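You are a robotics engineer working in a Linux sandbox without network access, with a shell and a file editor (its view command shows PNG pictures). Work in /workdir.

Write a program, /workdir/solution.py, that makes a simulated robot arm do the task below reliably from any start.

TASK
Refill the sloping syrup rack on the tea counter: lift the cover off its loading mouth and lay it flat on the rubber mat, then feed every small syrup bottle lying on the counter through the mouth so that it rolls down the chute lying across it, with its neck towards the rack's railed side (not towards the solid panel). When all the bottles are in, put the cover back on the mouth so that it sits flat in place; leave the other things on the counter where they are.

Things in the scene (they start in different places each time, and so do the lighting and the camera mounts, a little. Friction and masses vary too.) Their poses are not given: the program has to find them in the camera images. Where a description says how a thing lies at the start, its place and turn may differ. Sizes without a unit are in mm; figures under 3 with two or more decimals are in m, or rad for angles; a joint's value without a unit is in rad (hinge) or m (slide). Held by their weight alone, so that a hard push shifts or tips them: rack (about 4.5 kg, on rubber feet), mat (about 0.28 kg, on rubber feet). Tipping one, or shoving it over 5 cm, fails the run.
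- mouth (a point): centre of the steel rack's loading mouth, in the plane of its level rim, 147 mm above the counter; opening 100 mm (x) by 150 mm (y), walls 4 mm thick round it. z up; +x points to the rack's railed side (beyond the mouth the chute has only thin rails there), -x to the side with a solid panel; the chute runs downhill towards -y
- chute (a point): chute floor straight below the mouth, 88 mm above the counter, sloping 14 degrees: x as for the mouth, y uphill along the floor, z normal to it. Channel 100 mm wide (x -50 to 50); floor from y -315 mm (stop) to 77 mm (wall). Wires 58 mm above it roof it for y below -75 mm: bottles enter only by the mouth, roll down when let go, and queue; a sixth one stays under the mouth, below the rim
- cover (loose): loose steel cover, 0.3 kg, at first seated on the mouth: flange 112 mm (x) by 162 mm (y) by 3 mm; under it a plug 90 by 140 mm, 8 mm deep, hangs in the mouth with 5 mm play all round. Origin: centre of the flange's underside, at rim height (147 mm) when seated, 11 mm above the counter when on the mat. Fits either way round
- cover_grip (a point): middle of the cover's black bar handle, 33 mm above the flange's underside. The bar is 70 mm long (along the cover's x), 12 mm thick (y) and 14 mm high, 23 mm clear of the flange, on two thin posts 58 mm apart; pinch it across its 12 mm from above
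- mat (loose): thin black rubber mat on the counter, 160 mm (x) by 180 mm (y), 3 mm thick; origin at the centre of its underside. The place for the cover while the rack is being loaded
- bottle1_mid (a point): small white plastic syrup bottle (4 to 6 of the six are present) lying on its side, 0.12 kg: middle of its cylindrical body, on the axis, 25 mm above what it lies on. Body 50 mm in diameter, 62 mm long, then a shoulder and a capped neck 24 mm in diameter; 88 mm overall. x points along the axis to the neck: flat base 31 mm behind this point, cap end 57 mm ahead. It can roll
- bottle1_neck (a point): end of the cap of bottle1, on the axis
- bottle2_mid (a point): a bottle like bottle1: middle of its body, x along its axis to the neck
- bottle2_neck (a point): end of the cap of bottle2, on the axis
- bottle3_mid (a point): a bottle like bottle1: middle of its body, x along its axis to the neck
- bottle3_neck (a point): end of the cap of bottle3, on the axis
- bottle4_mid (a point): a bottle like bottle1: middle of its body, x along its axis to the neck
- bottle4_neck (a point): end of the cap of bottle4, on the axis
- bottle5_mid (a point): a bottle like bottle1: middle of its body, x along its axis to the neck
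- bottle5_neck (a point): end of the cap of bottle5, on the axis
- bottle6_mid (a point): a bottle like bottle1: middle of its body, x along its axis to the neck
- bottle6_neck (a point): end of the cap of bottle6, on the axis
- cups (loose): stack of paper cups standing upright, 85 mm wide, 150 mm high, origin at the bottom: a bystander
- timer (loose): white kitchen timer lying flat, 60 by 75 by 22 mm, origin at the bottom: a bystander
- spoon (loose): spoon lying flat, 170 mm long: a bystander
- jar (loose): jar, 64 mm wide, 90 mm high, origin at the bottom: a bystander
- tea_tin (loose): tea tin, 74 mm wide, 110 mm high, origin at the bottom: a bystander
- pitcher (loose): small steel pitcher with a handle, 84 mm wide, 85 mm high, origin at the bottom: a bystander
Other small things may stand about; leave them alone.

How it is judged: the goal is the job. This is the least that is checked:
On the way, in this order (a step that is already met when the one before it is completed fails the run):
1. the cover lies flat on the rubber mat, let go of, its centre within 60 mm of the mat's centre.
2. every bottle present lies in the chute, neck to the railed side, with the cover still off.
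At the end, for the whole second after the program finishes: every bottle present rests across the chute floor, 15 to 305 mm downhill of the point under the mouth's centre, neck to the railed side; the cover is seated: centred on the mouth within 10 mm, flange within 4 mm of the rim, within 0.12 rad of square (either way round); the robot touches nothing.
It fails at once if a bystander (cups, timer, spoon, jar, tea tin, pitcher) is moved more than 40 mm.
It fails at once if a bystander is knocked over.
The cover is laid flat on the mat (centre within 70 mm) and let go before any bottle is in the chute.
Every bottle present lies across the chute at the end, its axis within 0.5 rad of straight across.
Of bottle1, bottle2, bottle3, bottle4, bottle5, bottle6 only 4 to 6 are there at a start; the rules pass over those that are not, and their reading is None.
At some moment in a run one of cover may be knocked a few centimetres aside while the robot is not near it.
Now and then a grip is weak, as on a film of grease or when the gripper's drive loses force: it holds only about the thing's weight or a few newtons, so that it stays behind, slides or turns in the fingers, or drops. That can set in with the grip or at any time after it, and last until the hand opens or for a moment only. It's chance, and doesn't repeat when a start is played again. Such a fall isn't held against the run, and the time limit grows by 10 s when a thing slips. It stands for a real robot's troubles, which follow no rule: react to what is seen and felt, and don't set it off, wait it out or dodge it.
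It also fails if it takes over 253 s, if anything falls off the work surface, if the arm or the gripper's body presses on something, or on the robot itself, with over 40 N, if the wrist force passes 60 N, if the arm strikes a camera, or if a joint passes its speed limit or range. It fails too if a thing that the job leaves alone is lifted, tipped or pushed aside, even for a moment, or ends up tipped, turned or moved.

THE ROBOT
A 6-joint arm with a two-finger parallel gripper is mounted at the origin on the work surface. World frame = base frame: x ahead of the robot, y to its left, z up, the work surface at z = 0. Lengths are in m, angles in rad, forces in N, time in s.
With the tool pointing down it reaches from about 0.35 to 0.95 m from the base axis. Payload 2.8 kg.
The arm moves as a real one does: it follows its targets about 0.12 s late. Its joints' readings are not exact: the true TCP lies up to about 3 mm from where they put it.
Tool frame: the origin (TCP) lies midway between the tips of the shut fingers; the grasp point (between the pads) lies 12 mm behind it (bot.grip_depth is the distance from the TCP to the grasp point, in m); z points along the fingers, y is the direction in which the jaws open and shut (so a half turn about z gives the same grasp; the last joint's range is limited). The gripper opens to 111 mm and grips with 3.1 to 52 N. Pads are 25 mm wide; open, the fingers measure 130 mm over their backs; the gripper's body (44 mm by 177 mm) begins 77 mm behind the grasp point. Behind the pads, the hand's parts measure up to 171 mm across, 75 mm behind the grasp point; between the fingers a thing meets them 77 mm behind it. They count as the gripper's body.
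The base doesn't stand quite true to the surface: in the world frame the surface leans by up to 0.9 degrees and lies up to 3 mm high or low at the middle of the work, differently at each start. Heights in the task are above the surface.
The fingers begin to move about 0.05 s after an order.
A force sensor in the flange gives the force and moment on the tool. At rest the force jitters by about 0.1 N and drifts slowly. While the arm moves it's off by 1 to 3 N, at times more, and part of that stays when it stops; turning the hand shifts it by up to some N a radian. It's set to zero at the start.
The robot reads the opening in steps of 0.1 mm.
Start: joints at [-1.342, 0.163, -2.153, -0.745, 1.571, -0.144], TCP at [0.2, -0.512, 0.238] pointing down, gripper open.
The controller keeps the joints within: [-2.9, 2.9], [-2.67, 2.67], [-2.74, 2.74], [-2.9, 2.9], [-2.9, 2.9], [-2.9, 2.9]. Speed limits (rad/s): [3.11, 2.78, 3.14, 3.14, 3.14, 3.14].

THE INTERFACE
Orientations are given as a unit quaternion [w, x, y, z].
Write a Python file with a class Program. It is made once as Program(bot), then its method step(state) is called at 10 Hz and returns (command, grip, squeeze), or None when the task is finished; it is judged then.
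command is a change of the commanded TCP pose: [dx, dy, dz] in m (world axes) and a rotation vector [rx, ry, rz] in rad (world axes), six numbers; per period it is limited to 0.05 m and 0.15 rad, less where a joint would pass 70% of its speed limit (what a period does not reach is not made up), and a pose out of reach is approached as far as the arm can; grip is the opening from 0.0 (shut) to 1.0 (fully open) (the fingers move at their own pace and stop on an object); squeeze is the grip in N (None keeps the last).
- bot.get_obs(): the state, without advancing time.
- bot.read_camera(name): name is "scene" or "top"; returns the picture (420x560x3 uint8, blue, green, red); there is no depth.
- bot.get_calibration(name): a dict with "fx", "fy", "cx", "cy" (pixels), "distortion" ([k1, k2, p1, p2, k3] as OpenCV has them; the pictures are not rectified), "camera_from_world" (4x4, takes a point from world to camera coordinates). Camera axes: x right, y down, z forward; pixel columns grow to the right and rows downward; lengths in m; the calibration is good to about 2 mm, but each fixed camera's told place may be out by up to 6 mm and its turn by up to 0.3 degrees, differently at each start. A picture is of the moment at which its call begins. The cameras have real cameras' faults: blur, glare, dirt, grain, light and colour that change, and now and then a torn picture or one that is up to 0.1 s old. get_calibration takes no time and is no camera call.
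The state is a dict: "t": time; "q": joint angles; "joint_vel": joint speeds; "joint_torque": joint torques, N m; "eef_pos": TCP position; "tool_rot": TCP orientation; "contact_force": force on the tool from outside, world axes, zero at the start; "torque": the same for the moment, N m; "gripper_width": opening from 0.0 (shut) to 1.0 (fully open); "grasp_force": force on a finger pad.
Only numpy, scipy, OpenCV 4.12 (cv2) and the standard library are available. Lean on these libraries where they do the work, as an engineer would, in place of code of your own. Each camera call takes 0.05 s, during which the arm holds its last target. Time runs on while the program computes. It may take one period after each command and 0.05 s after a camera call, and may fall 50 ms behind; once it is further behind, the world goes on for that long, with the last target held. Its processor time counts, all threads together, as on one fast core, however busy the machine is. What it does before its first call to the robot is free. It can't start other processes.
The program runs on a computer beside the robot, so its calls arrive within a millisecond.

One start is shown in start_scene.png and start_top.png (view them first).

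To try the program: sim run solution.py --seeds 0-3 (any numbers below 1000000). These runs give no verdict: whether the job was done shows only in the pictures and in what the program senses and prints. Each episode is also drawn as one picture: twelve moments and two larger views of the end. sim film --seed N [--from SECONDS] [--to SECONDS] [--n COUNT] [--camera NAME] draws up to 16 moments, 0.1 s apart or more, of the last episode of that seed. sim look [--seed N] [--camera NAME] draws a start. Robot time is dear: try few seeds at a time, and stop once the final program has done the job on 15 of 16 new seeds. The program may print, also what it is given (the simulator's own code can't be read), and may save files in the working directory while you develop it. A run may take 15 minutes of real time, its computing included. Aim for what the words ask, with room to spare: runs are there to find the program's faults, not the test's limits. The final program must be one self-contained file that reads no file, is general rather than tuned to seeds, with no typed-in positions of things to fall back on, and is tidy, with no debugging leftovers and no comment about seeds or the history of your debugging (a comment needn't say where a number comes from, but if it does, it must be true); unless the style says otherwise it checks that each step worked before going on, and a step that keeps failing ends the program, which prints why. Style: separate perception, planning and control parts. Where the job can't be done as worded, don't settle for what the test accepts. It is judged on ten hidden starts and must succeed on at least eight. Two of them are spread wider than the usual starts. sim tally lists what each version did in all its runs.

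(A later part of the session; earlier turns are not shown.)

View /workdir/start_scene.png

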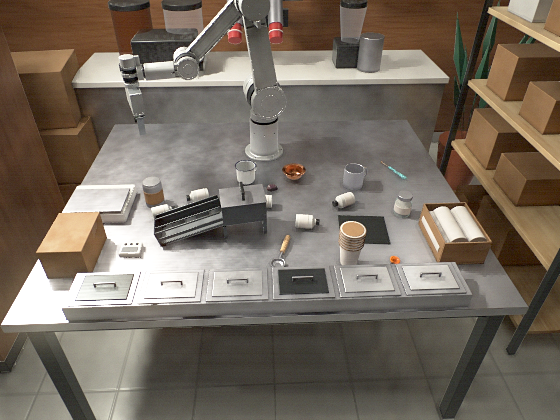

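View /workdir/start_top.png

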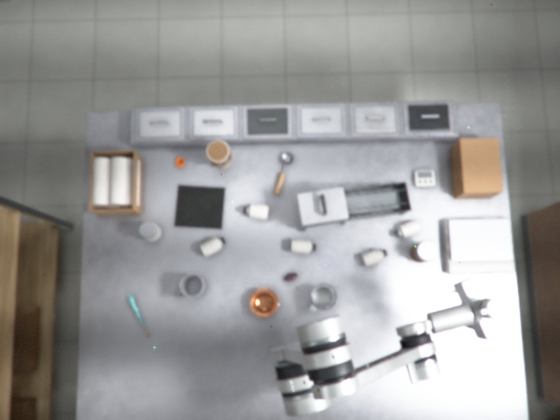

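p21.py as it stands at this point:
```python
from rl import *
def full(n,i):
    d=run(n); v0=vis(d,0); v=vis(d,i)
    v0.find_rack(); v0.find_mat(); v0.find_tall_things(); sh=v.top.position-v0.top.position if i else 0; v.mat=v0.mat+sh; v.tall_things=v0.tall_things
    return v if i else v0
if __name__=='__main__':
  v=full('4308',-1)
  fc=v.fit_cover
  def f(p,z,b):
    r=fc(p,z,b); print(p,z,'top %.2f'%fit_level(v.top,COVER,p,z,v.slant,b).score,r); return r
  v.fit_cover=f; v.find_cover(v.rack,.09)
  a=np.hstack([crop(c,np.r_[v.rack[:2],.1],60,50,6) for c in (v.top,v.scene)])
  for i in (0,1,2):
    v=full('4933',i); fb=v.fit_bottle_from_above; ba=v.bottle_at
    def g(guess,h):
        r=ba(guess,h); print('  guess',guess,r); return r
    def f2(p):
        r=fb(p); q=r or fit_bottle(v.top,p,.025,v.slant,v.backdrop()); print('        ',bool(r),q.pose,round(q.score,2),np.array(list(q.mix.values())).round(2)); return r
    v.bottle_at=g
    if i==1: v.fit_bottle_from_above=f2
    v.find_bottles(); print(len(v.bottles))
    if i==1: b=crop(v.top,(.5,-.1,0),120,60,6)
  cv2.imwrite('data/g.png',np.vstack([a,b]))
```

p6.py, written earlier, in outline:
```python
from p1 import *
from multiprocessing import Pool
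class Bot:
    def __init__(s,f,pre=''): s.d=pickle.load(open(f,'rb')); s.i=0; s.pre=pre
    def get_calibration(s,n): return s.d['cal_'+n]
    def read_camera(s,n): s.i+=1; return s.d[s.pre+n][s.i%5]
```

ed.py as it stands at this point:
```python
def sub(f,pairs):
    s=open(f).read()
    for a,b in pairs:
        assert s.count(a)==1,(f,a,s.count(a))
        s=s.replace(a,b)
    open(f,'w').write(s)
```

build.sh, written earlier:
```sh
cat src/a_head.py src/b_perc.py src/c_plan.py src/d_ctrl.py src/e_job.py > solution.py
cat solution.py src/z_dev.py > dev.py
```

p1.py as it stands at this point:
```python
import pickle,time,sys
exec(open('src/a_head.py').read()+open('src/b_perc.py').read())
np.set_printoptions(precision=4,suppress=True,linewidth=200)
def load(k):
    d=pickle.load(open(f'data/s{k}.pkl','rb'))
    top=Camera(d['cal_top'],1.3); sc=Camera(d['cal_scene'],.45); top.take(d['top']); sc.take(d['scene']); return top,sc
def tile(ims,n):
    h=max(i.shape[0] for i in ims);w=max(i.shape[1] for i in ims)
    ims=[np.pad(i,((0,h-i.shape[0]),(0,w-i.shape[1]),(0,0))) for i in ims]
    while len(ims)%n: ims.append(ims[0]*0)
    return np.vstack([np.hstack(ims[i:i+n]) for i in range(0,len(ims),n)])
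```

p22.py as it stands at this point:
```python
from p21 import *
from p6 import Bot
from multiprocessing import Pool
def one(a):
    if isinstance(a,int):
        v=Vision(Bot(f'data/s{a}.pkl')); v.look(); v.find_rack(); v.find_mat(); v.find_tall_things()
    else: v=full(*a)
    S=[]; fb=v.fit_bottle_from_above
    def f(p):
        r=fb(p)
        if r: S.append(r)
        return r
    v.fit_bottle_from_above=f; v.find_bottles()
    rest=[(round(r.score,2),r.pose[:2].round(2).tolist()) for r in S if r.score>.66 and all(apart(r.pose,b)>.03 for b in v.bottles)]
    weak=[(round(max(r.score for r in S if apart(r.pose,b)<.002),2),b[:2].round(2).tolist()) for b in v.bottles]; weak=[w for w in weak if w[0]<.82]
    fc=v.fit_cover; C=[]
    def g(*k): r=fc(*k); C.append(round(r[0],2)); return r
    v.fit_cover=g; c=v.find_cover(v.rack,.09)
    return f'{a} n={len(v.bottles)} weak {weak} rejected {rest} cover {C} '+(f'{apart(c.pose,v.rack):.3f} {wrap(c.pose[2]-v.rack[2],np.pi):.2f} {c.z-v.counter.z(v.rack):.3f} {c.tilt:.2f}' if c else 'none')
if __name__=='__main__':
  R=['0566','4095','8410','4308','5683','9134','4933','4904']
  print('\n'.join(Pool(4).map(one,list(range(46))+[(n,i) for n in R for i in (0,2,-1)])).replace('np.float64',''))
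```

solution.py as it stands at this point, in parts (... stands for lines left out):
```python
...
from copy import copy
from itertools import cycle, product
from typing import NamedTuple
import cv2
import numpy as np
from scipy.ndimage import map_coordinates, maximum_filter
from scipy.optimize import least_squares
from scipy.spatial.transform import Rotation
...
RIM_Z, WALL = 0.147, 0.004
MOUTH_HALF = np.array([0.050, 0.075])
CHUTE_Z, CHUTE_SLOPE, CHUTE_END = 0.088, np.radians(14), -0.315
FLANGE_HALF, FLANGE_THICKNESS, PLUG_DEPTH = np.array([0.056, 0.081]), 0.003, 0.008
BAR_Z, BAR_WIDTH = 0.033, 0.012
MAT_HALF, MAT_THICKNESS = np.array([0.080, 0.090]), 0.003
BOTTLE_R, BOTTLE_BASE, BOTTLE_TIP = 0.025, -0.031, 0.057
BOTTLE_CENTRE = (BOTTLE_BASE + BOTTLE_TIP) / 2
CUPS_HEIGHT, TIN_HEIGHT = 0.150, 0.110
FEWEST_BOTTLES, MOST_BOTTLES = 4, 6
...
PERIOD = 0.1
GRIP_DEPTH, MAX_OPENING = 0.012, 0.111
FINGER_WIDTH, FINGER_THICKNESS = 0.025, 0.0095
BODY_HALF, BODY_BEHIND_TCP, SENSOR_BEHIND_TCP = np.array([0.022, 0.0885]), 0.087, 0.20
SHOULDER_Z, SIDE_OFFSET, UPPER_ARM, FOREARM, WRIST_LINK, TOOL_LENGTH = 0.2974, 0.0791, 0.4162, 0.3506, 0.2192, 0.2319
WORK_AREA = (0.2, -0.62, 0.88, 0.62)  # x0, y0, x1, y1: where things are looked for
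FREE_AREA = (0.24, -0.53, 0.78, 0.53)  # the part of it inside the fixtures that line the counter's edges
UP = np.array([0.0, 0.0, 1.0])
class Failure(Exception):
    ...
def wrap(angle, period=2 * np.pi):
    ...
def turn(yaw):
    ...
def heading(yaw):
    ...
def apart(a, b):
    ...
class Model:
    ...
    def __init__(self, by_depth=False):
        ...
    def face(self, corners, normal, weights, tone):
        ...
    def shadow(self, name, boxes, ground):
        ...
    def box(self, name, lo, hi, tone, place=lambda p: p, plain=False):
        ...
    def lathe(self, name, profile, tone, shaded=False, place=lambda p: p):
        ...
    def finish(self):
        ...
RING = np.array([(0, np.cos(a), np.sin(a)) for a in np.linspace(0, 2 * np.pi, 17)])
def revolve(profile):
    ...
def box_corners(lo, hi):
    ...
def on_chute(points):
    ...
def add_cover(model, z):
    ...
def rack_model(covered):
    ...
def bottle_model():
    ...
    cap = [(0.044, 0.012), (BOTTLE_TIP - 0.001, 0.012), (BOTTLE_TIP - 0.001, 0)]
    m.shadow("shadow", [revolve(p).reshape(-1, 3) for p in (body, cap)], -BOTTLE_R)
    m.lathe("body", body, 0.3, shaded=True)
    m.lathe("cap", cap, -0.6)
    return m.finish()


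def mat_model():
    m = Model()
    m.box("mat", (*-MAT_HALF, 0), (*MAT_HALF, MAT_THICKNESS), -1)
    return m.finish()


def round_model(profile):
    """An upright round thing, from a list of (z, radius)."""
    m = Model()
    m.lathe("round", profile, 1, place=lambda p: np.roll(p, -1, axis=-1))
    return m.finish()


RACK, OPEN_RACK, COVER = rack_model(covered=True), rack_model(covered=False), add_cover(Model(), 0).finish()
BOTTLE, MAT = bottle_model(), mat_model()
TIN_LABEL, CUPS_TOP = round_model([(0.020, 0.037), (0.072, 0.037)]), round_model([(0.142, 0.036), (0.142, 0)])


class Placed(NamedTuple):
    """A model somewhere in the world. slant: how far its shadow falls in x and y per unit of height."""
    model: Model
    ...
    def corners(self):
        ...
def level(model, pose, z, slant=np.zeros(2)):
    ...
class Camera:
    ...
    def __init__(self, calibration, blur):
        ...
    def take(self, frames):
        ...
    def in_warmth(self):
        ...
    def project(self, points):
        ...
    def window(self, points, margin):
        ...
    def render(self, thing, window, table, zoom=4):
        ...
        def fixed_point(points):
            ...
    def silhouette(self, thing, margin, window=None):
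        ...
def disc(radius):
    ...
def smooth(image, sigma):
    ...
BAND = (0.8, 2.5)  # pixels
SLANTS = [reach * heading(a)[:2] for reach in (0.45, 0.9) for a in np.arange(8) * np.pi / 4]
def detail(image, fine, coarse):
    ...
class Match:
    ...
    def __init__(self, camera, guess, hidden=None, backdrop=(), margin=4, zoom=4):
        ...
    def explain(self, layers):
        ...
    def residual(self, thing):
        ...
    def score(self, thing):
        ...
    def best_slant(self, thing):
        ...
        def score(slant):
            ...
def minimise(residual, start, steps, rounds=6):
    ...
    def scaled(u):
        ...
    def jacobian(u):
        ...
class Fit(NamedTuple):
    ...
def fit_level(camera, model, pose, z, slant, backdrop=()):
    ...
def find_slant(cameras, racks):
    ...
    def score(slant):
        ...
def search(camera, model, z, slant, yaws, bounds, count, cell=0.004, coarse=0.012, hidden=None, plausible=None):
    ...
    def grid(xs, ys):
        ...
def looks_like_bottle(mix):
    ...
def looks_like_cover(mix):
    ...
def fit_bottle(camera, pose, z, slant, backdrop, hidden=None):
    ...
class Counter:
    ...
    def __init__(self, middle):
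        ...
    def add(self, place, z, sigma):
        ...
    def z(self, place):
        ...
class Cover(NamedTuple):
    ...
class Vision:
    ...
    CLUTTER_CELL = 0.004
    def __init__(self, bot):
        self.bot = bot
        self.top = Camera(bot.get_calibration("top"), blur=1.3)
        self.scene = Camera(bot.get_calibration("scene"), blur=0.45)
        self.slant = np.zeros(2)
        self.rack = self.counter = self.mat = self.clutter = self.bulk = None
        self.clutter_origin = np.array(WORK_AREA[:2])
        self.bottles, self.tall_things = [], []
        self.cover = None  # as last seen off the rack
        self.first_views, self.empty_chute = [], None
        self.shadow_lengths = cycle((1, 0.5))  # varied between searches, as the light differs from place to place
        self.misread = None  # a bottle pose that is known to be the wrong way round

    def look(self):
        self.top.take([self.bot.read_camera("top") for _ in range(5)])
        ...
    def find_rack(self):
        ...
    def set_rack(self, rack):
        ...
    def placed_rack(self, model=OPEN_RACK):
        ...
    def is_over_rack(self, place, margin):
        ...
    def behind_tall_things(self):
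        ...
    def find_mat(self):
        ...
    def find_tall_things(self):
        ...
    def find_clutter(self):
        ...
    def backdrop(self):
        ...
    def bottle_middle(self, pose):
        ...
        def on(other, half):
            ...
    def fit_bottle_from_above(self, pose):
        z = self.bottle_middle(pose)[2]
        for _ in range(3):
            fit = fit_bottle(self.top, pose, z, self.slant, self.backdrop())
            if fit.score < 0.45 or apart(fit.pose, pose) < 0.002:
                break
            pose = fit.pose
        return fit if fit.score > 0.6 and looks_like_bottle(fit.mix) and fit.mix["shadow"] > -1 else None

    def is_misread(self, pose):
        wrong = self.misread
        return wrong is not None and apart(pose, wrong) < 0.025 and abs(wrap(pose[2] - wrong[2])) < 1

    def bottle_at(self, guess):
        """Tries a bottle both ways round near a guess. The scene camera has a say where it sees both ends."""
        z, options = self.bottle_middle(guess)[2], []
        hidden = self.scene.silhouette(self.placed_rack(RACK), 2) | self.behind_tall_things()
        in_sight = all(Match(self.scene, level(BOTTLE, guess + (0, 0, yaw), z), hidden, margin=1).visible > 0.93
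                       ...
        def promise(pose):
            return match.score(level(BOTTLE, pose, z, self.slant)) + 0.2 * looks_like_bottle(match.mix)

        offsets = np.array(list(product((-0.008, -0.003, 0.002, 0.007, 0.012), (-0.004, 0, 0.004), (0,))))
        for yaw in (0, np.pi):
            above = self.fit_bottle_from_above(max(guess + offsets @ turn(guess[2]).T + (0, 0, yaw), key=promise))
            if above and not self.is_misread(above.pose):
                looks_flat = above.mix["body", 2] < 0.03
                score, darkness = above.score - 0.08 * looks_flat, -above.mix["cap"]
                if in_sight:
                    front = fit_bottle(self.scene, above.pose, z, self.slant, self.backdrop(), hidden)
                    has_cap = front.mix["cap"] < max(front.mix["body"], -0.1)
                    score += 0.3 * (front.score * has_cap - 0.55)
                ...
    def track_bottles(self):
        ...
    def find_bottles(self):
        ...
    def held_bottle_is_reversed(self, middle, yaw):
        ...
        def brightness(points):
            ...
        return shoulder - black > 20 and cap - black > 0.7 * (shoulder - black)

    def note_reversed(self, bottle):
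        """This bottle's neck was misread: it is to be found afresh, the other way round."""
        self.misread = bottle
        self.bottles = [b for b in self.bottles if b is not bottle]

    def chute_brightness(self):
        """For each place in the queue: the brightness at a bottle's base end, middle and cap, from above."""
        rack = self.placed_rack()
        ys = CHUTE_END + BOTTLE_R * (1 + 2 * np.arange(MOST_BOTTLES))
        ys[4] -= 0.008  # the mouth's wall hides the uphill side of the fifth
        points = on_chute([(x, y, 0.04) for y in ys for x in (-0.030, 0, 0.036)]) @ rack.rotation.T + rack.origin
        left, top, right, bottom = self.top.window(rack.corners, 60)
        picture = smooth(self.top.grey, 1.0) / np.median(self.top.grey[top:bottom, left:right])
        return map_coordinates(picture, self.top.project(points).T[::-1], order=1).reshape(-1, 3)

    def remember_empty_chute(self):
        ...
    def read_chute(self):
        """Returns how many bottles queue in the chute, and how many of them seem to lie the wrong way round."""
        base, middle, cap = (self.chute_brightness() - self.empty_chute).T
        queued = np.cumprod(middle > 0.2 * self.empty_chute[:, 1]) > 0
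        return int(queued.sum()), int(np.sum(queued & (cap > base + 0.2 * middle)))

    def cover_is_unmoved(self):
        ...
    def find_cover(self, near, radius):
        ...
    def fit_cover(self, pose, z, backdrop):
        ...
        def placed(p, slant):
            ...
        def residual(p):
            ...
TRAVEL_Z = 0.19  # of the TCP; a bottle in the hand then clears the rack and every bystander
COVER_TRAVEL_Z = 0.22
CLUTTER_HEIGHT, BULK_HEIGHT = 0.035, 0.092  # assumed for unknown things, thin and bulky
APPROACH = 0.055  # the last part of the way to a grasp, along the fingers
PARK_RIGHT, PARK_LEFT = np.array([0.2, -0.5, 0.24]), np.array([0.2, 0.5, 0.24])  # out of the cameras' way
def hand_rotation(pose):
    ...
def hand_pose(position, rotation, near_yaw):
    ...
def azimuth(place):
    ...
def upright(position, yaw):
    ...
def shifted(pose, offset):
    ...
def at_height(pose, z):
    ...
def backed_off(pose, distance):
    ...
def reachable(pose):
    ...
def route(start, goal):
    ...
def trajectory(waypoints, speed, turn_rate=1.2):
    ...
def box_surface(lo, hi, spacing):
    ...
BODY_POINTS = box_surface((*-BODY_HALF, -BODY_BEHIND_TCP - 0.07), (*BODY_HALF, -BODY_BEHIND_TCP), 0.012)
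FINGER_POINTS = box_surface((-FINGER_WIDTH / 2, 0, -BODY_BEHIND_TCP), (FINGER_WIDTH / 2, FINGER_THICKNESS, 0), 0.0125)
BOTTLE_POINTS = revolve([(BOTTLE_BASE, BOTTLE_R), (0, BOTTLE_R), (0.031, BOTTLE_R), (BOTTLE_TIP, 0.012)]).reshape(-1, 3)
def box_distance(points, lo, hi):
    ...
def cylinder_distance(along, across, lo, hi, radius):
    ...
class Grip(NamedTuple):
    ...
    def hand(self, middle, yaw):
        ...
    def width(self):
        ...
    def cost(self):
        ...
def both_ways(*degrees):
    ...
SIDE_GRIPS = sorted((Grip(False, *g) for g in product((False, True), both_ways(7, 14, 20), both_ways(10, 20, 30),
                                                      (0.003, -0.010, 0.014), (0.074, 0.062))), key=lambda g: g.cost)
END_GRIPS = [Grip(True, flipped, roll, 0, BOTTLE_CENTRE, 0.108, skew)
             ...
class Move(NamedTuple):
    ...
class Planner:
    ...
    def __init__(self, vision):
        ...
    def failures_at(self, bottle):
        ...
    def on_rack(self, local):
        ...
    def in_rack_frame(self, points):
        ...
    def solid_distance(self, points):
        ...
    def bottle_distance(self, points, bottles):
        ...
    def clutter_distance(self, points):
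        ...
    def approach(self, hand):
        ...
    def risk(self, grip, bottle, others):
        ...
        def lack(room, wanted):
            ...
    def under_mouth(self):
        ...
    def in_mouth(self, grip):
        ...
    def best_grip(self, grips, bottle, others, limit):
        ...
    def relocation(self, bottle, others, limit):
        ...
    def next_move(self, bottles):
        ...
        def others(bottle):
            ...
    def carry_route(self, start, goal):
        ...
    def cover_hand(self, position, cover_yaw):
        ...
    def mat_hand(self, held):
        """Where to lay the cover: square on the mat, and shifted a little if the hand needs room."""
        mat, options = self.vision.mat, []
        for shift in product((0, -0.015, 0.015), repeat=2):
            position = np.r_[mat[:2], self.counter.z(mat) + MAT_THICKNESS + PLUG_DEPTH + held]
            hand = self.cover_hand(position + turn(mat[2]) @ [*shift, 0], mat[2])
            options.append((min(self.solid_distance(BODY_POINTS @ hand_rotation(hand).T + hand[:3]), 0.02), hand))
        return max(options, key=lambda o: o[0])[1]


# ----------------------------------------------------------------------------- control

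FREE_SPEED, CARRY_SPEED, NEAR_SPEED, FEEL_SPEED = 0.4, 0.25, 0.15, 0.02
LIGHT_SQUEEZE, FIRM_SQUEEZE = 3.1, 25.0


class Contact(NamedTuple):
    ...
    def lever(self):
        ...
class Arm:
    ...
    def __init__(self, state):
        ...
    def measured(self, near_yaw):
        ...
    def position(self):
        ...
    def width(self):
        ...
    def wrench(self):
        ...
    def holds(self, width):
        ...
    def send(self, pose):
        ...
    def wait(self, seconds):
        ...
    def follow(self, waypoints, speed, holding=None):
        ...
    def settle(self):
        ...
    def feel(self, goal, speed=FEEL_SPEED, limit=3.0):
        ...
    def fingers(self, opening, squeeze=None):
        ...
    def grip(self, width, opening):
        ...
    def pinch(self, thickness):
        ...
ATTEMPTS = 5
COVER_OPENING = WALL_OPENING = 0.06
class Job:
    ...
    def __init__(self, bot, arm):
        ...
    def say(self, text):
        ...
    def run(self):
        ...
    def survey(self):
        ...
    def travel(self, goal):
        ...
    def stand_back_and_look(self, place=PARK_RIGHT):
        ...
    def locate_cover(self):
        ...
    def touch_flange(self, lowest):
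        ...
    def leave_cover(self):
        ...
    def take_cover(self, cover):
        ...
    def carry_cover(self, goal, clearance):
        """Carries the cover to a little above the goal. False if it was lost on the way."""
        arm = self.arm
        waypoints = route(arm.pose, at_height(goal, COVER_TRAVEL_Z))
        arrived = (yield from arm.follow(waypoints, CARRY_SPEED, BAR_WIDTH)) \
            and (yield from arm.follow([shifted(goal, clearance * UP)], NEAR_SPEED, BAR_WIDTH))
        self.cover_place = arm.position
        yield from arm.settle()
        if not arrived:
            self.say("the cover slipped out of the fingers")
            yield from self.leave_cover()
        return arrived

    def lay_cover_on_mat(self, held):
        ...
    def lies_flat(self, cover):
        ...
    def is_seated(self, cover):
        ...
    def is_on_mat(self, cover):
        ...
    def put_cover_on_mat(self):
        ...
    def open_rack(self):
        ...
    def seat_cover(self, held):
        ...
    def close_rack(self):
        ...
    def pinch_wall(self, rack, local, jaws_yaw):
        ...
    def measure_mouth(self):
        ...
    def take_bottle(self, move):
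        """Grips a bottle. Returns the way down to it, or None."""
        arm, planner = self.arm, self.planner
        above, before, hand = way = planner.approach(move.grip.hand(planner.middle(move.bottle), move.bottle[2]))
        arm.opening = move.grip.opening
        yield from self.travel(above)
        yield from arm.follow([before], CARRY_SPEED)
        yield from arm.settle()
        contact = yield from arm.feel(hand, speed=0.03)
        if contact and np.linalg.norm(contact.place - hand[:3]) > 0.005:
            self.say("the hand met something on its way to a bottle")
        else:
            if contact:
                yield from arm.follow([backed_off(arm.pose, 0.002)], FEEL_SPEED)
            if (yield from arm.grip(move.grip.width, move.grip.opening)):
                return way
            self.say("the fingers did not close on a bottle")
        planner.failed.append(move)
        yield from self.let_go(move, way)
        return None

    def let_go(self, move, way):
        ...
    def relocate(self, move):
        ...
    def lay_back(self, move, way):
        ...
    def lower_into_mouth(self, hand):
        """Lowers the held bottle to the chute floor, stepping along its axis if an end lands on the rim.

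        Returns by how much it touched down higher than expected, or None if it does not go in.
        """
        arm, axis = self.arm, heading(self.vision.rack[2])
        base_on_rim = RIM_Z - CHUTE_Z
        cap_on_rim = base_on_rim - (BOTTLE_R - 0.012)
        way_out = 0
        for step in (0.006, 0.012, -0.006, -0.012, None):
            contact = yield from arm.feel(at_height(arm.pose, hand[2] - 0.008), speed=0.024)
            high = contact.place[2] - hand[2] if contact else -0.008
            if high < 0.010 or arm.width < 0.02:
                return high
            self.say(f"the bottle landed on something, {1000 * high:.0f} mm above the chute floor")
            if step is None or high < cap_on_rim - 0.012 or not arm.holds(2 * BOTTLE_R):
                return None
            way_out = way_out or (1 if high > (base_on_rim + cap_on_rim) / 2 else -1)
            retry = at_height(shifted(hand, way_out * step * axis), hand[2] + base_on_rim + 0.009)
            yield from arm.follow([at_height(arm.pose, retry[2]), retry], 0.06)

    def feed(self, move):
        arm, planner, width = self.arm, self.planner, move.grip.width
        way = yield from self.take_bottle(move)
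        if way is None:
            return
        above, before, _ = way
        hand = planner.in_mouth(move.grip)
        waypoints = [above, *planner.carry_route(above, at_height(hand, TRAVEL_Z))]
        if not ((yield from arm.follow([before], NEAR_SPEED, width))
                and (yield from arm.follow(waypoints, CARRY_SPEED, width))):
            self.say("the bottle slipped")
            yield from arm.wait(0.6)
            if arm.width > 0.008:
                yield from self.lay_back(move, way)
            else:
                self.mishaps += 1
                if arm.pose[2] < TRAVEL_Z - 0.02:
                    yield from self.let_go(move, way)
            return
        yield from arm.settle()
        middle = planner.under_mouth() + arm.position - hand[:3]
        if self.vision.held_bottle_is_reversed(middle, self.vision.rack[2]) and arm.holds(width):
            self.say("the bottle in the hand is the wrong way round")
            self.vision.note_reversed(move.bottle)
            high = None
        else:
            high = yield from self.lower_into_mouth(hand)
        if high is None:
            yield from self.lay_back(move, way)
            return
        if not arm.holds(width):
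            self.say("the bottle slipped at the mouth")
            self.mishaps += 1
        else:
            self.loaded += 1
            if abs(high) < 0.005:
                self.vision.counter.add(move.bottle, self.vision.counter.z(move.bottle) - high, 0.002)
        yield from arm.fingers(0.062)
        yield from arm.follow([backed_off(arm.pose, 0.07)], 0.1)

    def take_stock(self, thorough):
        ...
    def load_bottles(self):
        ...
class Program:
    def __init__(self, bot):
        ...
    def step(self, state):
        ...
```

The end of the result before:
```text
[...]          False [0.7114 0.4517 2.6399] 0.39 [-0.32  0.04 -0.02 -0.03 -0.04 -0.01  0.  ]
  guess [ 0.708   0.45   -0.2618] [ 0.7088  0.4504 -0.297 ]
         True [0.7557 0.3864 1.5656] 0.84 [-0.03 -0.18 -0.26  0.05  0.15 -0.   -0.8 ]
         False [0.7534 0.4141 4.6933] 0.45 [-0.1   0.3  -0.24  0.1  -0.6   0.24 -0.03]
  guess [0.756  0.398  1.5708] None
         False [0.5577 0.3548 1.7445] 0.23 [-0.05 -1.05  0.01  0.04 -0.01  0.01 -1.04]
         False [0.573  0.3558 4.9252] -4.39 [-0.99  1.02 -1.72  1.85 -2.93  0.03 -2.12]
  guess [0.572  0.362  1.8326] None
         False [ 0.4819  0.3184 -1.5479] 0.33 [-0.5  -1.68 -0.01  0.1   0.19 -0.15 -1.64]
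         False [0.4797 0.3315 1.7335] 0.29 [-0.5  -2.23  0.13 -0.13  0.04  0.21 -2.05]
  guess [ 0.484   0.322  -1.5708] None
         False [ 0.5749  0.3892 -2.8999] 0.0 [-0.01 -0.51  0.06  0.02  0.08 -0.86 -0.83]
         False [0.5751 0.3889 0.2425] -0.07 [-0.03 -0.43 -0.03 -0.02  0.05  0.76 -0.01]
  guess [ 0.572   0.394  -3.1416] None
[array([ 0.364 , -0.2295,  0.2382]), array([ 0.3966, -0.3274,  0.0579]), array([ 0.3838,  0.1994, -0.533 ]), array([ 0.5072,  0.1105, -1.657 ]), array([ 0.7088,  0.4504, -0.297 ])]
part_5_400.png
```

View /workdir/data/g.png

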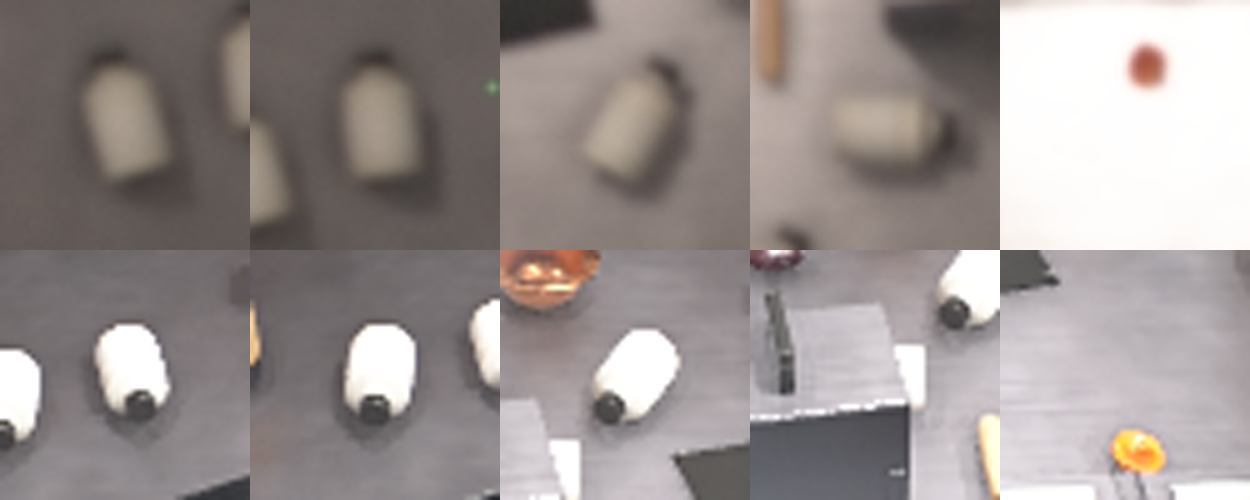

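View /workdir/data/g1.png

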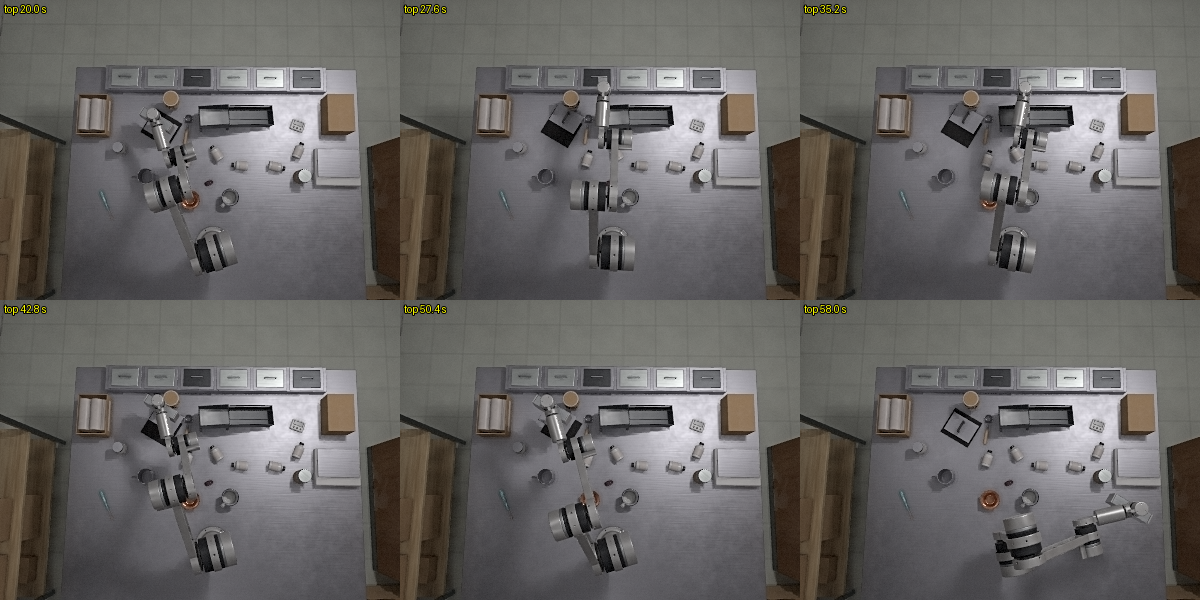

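```bash
cd /workdir && export OMP_NUM_THREADS=1 && cat > p23.py <<'E'
from p21 import *
from p6 import Bot
from multiprocessing import Pool
CAP=Model(); CAP.lathe("cap",[(0.040,0),(0.040,0.014),(BOTTLE_TIP,0.014),(BOTTLE_TIP,0)],-.6); CAP.finish()
def one(a):
    if isinstance(a,int):
        v=Vision(Bot(f'data/s{a}.pkl')); v.look(); v.find_rack(); v.find_mat(); v.find_tall_things()
    else: v=full(*a)
    S=[]; fb=v.fit_bottle_from_above
    def f(p):
        r=fb(p)
        if r: S.append(r)
        return r
    v.fit_bottle_from_above=f; v.find_bottles(); v.find_bottles(); o=[]
    hidden = v.scene.silhouette(v.placed_rack(RACK), 2) | v.behind_tall_things()
    B=[b for b in v.bottles if b[0]<.68]
    for r in S:
        true=any(apart(r.pose,b)<.002 and abs(wrap(r.pose[2]-b[2]))<.1 for b in B)
        if not true and any(apart(r.pose,b)<.03 for b in B): continue
        m=Match(v.top,level(BOTTLE,r.pose,.025),None,v.backdrop(),margin=5); cs=m.score(level(CAP,r.pose,.025))
        vis_=Match(v.scene,level(BOTTLE,r.pose,.025),hidden,margin=1).visible
        s=fit_bottle(v.scene,r.pose,.025,v.slant,v.backdrop(),hidden) if vis_>.93 else None
        o.append(np.r_[true,r.score,r.pose[:2],cs,r.score-cs,s.score if s else 9,s.mix['body']+s.mix['body',2] if s else 9,apart(s.pose,r.pose)*1000 if s else 0])
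    return o
if __name__=='__main__':
  R=['0566','4095','8410','4308','5683','9134','4933','4904','3406']
  X=np.array(sum(Pool(4).map(one,list(range(48))+[(n,i) for n in R for i in (0,2,-1)]),[]))
  T=X[X[:,0]>0]; F=X[X[:,0]==0]; np.set_printoptions(precision=2)
  print(np.percentile(T,[0,1,5,50,99,100],axis=0)); print(T[np.argsort(T[:,5])][:8]);print(T[np.argsort(T[:,6])][:8]); print(F[np.argsort(-F[:,1])][:50])
E
python p23.py
```

```text
[[ 1.    0.73  0.31 -0.48 -0.03  0.43  0.5  -0.3   0.  ]
 [ 1.    0.8   0.32 -0.46  0.03  0.49  0.62 -0.21  0.  ]
 [ 1.    0.84  0.36 -0.43  0.06  0.57  0.72  0.01  0.  ]
 [ 1.    0.93  0.46 -0.13  0.18  0.74  9.    9.    0.  ]
 [ 1.    0.97  0.58  0.34  0.4   0.89  9.    9.   10.93]
 [ 1.    0.98  0.6   0.35  0.48  0.98  9.    9.   12.22]]
[[ 1.    0.91  0.46 -0.14  0.48  0.43  0.83 -0.3   4.12]
 [ 1.    0.82  0.44 -0.38  0.39  0.43  9.    9.    0.  ]
 [ 1.    0.81  0.44 -0.38  0.34  0.47  9.    9.    0.  ]
 [ 1.    0.87  0.55 -0.16  0.38  0.49  9.    9.    0.  ]
 [ 1.    0.92  0.44  0.04  0.42  0.5   9.    9.    0.  ]
 [ 1.    0.81  0.49  0.06  0.3   0.5   9.    9.    0.  ]
 [ 1.    0.93  0.41 -0.38  0.42  0.51  9.    9.    0.  ]
 [ 1.    0.85  0.43 -0.4   0.33  0.51  9.    9.    0.  ]]
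[[ 1.    0.9   0.5  -0.42  0.15  0.75  0.5   0.13  7.81]
 [ 1.    0.76  0.56  0.18  0.09  0.68  0.58  0.54  6.15]
 [ 1.    0.87  0.38 -0.26  0.04  0.83  0.59  0.09  9.17]
 [ 1.    0.92  0.57 -0.36  0.15  0.78  0.62  0.33  7.56]
 [ 1.    0.92  0.57 -0.36  0.15  0.77  0.63  0.3   5.22]
 [ 1.    0.96  0.57 -0.37  0.13  0.82  0.64  0.2   4.63]
 [ 1.    0.87  0.43 -0.48  0.16  0.71  0.66  0.02  2.52]
 [ 1.    0.95  0.5   0.18  0.19  0.76  0.67 -0.07  0.26]]
[[ 0.    0.84  0.76  0.39  0.9  -0.05  0.44  0.    4.8 ]
 [ 0.    0.84  0.76  0.39  0.9  -0.05  0.44  0.    4.8 ]
 [ 0.    0.8   0.71  0.45  0.86 -0.06  0.33 -0.01 14.63]
 [ 0.    0.77  0.53  0.19  0.26  0.51  0.24 -0.06 13.14]
 [ 0.    0.77  0.53  0.19  0.26  0.51  0.24 -0.06 13.14]
 [ 0.    0.76  0.71  0.42  0.83 -0.07  0.14  0.01  7.72]
 [ 0.    0.74  0.3   0.04  0.2   0.54  0.41  0.01  7.03]
 [ 0.    0.74  0.3   0.04  0.2   0.54  0.41  0.01  7.03]
 [ 0.    0.73  0.3   0.05  0.13  0.6   0.31 -0.    4.51]
 [ 0.    0.72  0.32  0.05  0.42  0.3   0.42  0.01 20.6 ]
 [ 0.    0.72  0.3   0.05  0.3   0.42  0.4  -0.    7.93]
 [ 0.    0.72  0.3   0.05  0.3   0.42  0.4  -0.    7.93]
 [ 0.    0.72  0.32  0.06  0.43  0.29  0.4   0.03 17.65]
 [ 0.    0.72  0.32  0.06  0.43  0.29  0.4   0.03 17.65]
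 [ 0.    0.71  0.29  0.04  0.3   0.41  0.56  0.01  8.4 ]
 [ 0.    0.71  0.29  0.04  0.3   0.41  0.56  0.01  8.4 ]
 [ 0.    0.71  0.29  0.03  0.22  0.49  0.58  0.01  5.07]
 [ 0.    0.71  0.29  0.03  0.22  0.49  0.58  0.01  5.07]
 [ 0.    0.7   0.32  0.06  0.41  0.29  0.41  0.03 17.69]
 [ 0.    0.7   0.33  0.05  0.37  0.33  0.26 -0.    5.23]
 [ 0.    0.7   0.29  0.03  0.18  0.51  0.59  0.01  1.64]
 [ 0.    0.7   0.29  0.03  0.18  0.51  0.59  0.01  1.64]
 [ 0.    0.69  0.67  0.26  0.02  0.68  0.31  0.11  4.46]
 [ 0.    0.69  0.32  0.06  0.39  0.3   0.49  0.02  1.2 ]
 [ 0.    0.69  0.32  0.06  0.39  0.3   0.49  0.02  1.2 ]
 [ 0.    0.69  0.72  0.39  0.74 -0.05  0.1   0.03  3.05]
 [ 0.    0.69  0.72  0.39  0.74 -0.05  0.1   0.03  3.05]
 [ 0.    0.69  0.49 -0.52  0.04  0.65  0.22 -0.04 10.14]
 [ 0.    0.69  0.49 -0.52  0.04  0.65  0.22 -0.04 10.14]
 [ 0.    0.69  0.68 -0.41  0.05  0.64  0.23 -0.18  7.49]
 [ 0.    0.69  0.68 -0.41  0.05  0.64  0.23 -0.18  7.49]
 [ 0.    0.68  0.28 -0.06  0.03  0.65  9.    9.    0.  ]
 [ 0.    0.68  0.68 -0.41  0.05  0.63  0.24 -0.18  7.49]
 [ 0.    0.68  0.68 -0.41  0.05  0.63  0.24 -0.18  7.49]
 [ 0.    0.68  0.32  0.06  0.38  0.3   0.42  0.03 16.93]
 [ 0.    0.68  0.28 -0.07  0.02  0.65  9.    9.    0.  ]
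 [ 0.    0.68  0.33  0.06  0.41  0.27  0.35  0.01 10.51]
 [ 0.    0.68  0.33  0.06  0.41  0.27  0.35  0.01 10.51]
 [ 0.    0.68  0.68 -0.42  0.05  0.63  0.24 -0.18  7.58]
 [ 0.    0.68  0.3   0.04  0.13  0.55  0.47  0.06 12.61]
 [ 0.    0.68  0.3   0.04  0.13  0.55  0.47  0.06 12.61]
 [ 0.    0.68  0.68 -0.42  0.05  0.63  0.24 -0.17  7.86]
 [ 0.    0.67  0.68  0.26  0.03  0.64  0.31  0.1   2.76]
 [ 0.    0.67  0.52  0.15  0.56  0.11  9.    9.    0.  ]
 [ 0.    0.67  0.52  0.15  0.56  0.11  9.    9.    0.  ]
 [ 0.    0.66  0.37  0.36  0.09  0.58  0.29 -0.09  4.47]
 [ 0.    0.66  0.3   0.03  0.16  0.51  0.4   0.02  8.49]
 [ 0.    0.66  0.64 -0.42  0.05  0.61  0.23 -0.13  1.91]
 [ 0.    0.66  0.64 -0.42  0.05  0.61  0.23 -0.13  1.91]
 [ 0.    0.66  0.28 -0.09  0.01  0.65  0.38 -0.17 13.76]]
```

```bash
cd /workdir && export OMP_NUM_THREADS=1 && python - <<'E'
from ed import sub
sub('src/b_perc.py',[
("def mat_model():",'''def spot_model():
    """A small dark thing where a bottle would have its cap."""
    m = Model()
    m.lathe("spot", [(0.040, 0), (0.040, 0.014), (BOTTLE_TIP, 0.014), (BOTTLE_TIP, 0)], -0.6)
    return m.finish()


def mat_model():'''),
("BOTTLE, MAT = bottle_model(), mat_model()","BOTTLE, SPOT, MAT = bottle_model(), spot_model(), mat_model()"),
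("""        return fit if fit.score > 0.6 and looks_like_bottle(fit.mix) and fit.mix["shadow"] > -1 else None
""","""        if fit.score < 0.6 or not looks_like_bottle(fit.mix) or fit.mix["shadow"] < -1:
            return None
        match = Match(self.top, level(BOTTLE, fit.pose, z), None, self.backdrop(), margin=5)
        return fit if fit.score > match.score(level(SPOT, fit.pose, z)) + 0.25 else None
"""),
("score += 0.3 * (front.score * has_cap - 0.55)","score += 0.4 * (front.score * has_cap - 0.6)"),
("""    def is_misread(self, pose):
        wrong = self.misread
        return wrong is not None and apart(pose, wrong) < 0.025 and abs(wrap(pose[2] - wrong[2])) < 1
""","""    def is_ruled_out(self, pose):
        wrong = self.misread
        return any(apart(pose, place) < 0.012 for place in self.empty_places) \\
            or (wrong is not None and apart(pose, wrong) < 0.025 and abs(wrap(pose[2] - wrong[2])) < 1)
"""),
("not self.is_misread(","not self.is_ruled_out("),
("the wrong way round\n\n    def look","the wrong way round\n        self.empty_places = []  # where a bottle seemed to lie, but the fingers found nothing\n\n    def look"),
("    def chute_brightness(self):",'''    def note_absent(self, bottle):
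        self.empty_places.append(bottle)
        self.bottles = [b for b in self.bottles if b is not bottle]

    def chute_brightness(self):'''),
])
sub('src/c_plan.py',[
("""            options.append((min(self.solid_distance(BODY_POINTS @ hand_rotation(hand).T + hand[:3]), 0.02), hand))
        return max(options, key=lambda o: o[0])[1]
""",'''            options.append((min(self.solid_distance(BODY_POINTS @ hand_rotation(hand).T + hand[:3]), 0.02), hand))
        return max(options, key=lambda o: o[0])[1]

    def cover_lift(self, hand, held):
        """The first of the way up. A cover knocked aside may lie under something's rim: it is drawn back first."""
        over_mat = shifted(self.mat_hand(held), 0.02 * UP)
        way = over_mat - hand
        if np.linalg.norm(way[:3]) > 0.13 or abs(way[5]) > 0.4:
            return [shifted(hand, 0.02 * UP)]
        return [shifted(at_height(hand + 0.1 * way, hand[2]), 0.008 * UP), over_mat]
'''),
])
sub('src/e_job.py',[
("""                if (yield from arm.follow([shifted(arm.pose, 0.02 * UP)], 0.06, BAR_WIDTH)) \\
                        and (yield from arm.follow([at_height(arm.pose, COVER_TRAVEL_Z)], CARRY_SPEED, BAR_WIDTH)):
""","""                if (yield from arm.follow(self.planner.cover_lift(arm.pose, held), 0.06, BAR_WIDTH)):
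"""),
("""        waypoints = route(arm.pose, at_height(goal, COVER_TRAVEL_Z))
        arrived = (yield from arm.follow(waypoints, CARRY_SPEED, BAR_WIDTH)) \\
            and (yield from arm.follow([shifted(goal, clearance * UP)], NEAR_SPEED, BAR_WIDTH))
        self.cover_place = arm.position
        yield from arm.settle()
        if not arrived:
            self.say("the cover slipped out of the fingers")
            yield from self.leave_cover()
        return arrived
""","""        legs = [([shifted(goal, clearance * UP)], NEAR_SPEED)]
        if not np.allclose(at_height(arm.pose, goal[2]), goal, atol=0.002):
            up = at_height(arm.pose, COVER_TRAVEL_Z)
            legs[:0] = ([up], CARRY_SPEED), (route(up, at_height(goal, COVER_TRAVEL_Z)), CARRY_SPEED)
        for waypoints, speed in legs:
            kept = yield from arm.follow(waypoints, speed, BAR_WIDTH)
            self.cover_place = arm.position
            if not kept:
                self.say("the cover slipped out of the fingers")
                yield from self.leave_cover()
                return False
        yield from arm.settle()
        return True
"""),
("""            self.say("the fingers did not close on a bottle")
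""","""            self.say("the fingers did not close on a bottle")
            if arm.holds(0):
                self.vision.note_absent(move.bottle)
                self.total -= 1
"""),
("if high < 0.010 or","if high < 0.014 or"),
("if abs(high) < 0.005:\n","if -0.007 < high < 0.012:\n"),
])
E
sh build.sh; awk 'length>120{print FILENAME": "FNR}' solution.py; sed -i 's/list(range(46))+/list(range(48))+/; s/v.find_bottles()$/v.find_bottles(); n=len(v.bottles); v.bottles=[]; v.find_bottles(); assert True/; s/n={len(v.bottles)}/n={n},{len(v.bottles)}/' p22.py; python p22.py | cut -d' ' -f1-3 | tr '\n' ';'
```

```text
0 n=4,4 weak;1 n=6,6 weak;2 n=5,5 weak;3 n=4,4 weak;4 n=4,4 weak;5 n=6,6 weak;6 n=6,6 weak;7 n=4,4 weak;8 n=6,6 weak;9 n=5,5 weak;10 n=4,4 weak;11 n=5,5 weak;12 n=5,5 weak;13 n=4,4 weak;14 n=5,5 weak;15 n=5,5 weak;16 n=5,5 weak;17 n=6,6 weak;18 n=5,5 weak;19 n=4,4 weak;20 n=4,4 weak;21 n=6,6 weak;22 n=6,6 weak;23 n=6,6 weak;24 n=4,4 weak;25 n=6,6 weak;26 n=4,4 weak;27 n=4,4 weak;28 n=4,4 weak;29 n=5,5 weak;30 n=4,4 weak;31 n=4,4 weak;32 n=4,4 weak;33 n=5,5 weak;34 n=6,6 weak;35 n=5,5 weak;36 n=4,4 weak;37 n=6,6 weak;38 n=4,4 weak;39 n=4,4 weak;40 n=6,6 weak;41 n=5,5 weak;42 n=6,6 weak;43 n=5,5 weak;44 n=5,5 weak;45 n=4,4 weak;46 n=5,4 weak;47 n=4,4 weak;('0566', 0) n=4,4;('0566', 2) n=3,3;('0566', -1) n=2,2;('4095', 0) n=6,6;('4095', 2) n=6,6;('4095', -1) n=0,0;('8410', 0) n=5,5;('8410', 2) n=5,5;('8410', -1) n=0,0;('4308', 0) n=4,4;('4308', 2) n=4,4;('4308', -1) n=0,0;('5683', 0) n=5,5;('5683', 2) n=5,5;('5683', -1) n=0,0;('9134', 0) n=6,6;('9134', 2) n=6,6;('9134', -1) n=0,0;('4933', 0) n=6,6;('4933', 2) n=5,5;('4933', -1) n=0,0;('4904', 0) n=4,4;('4904', 2) n=4,4;('4904', -1) n=0,0;
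```

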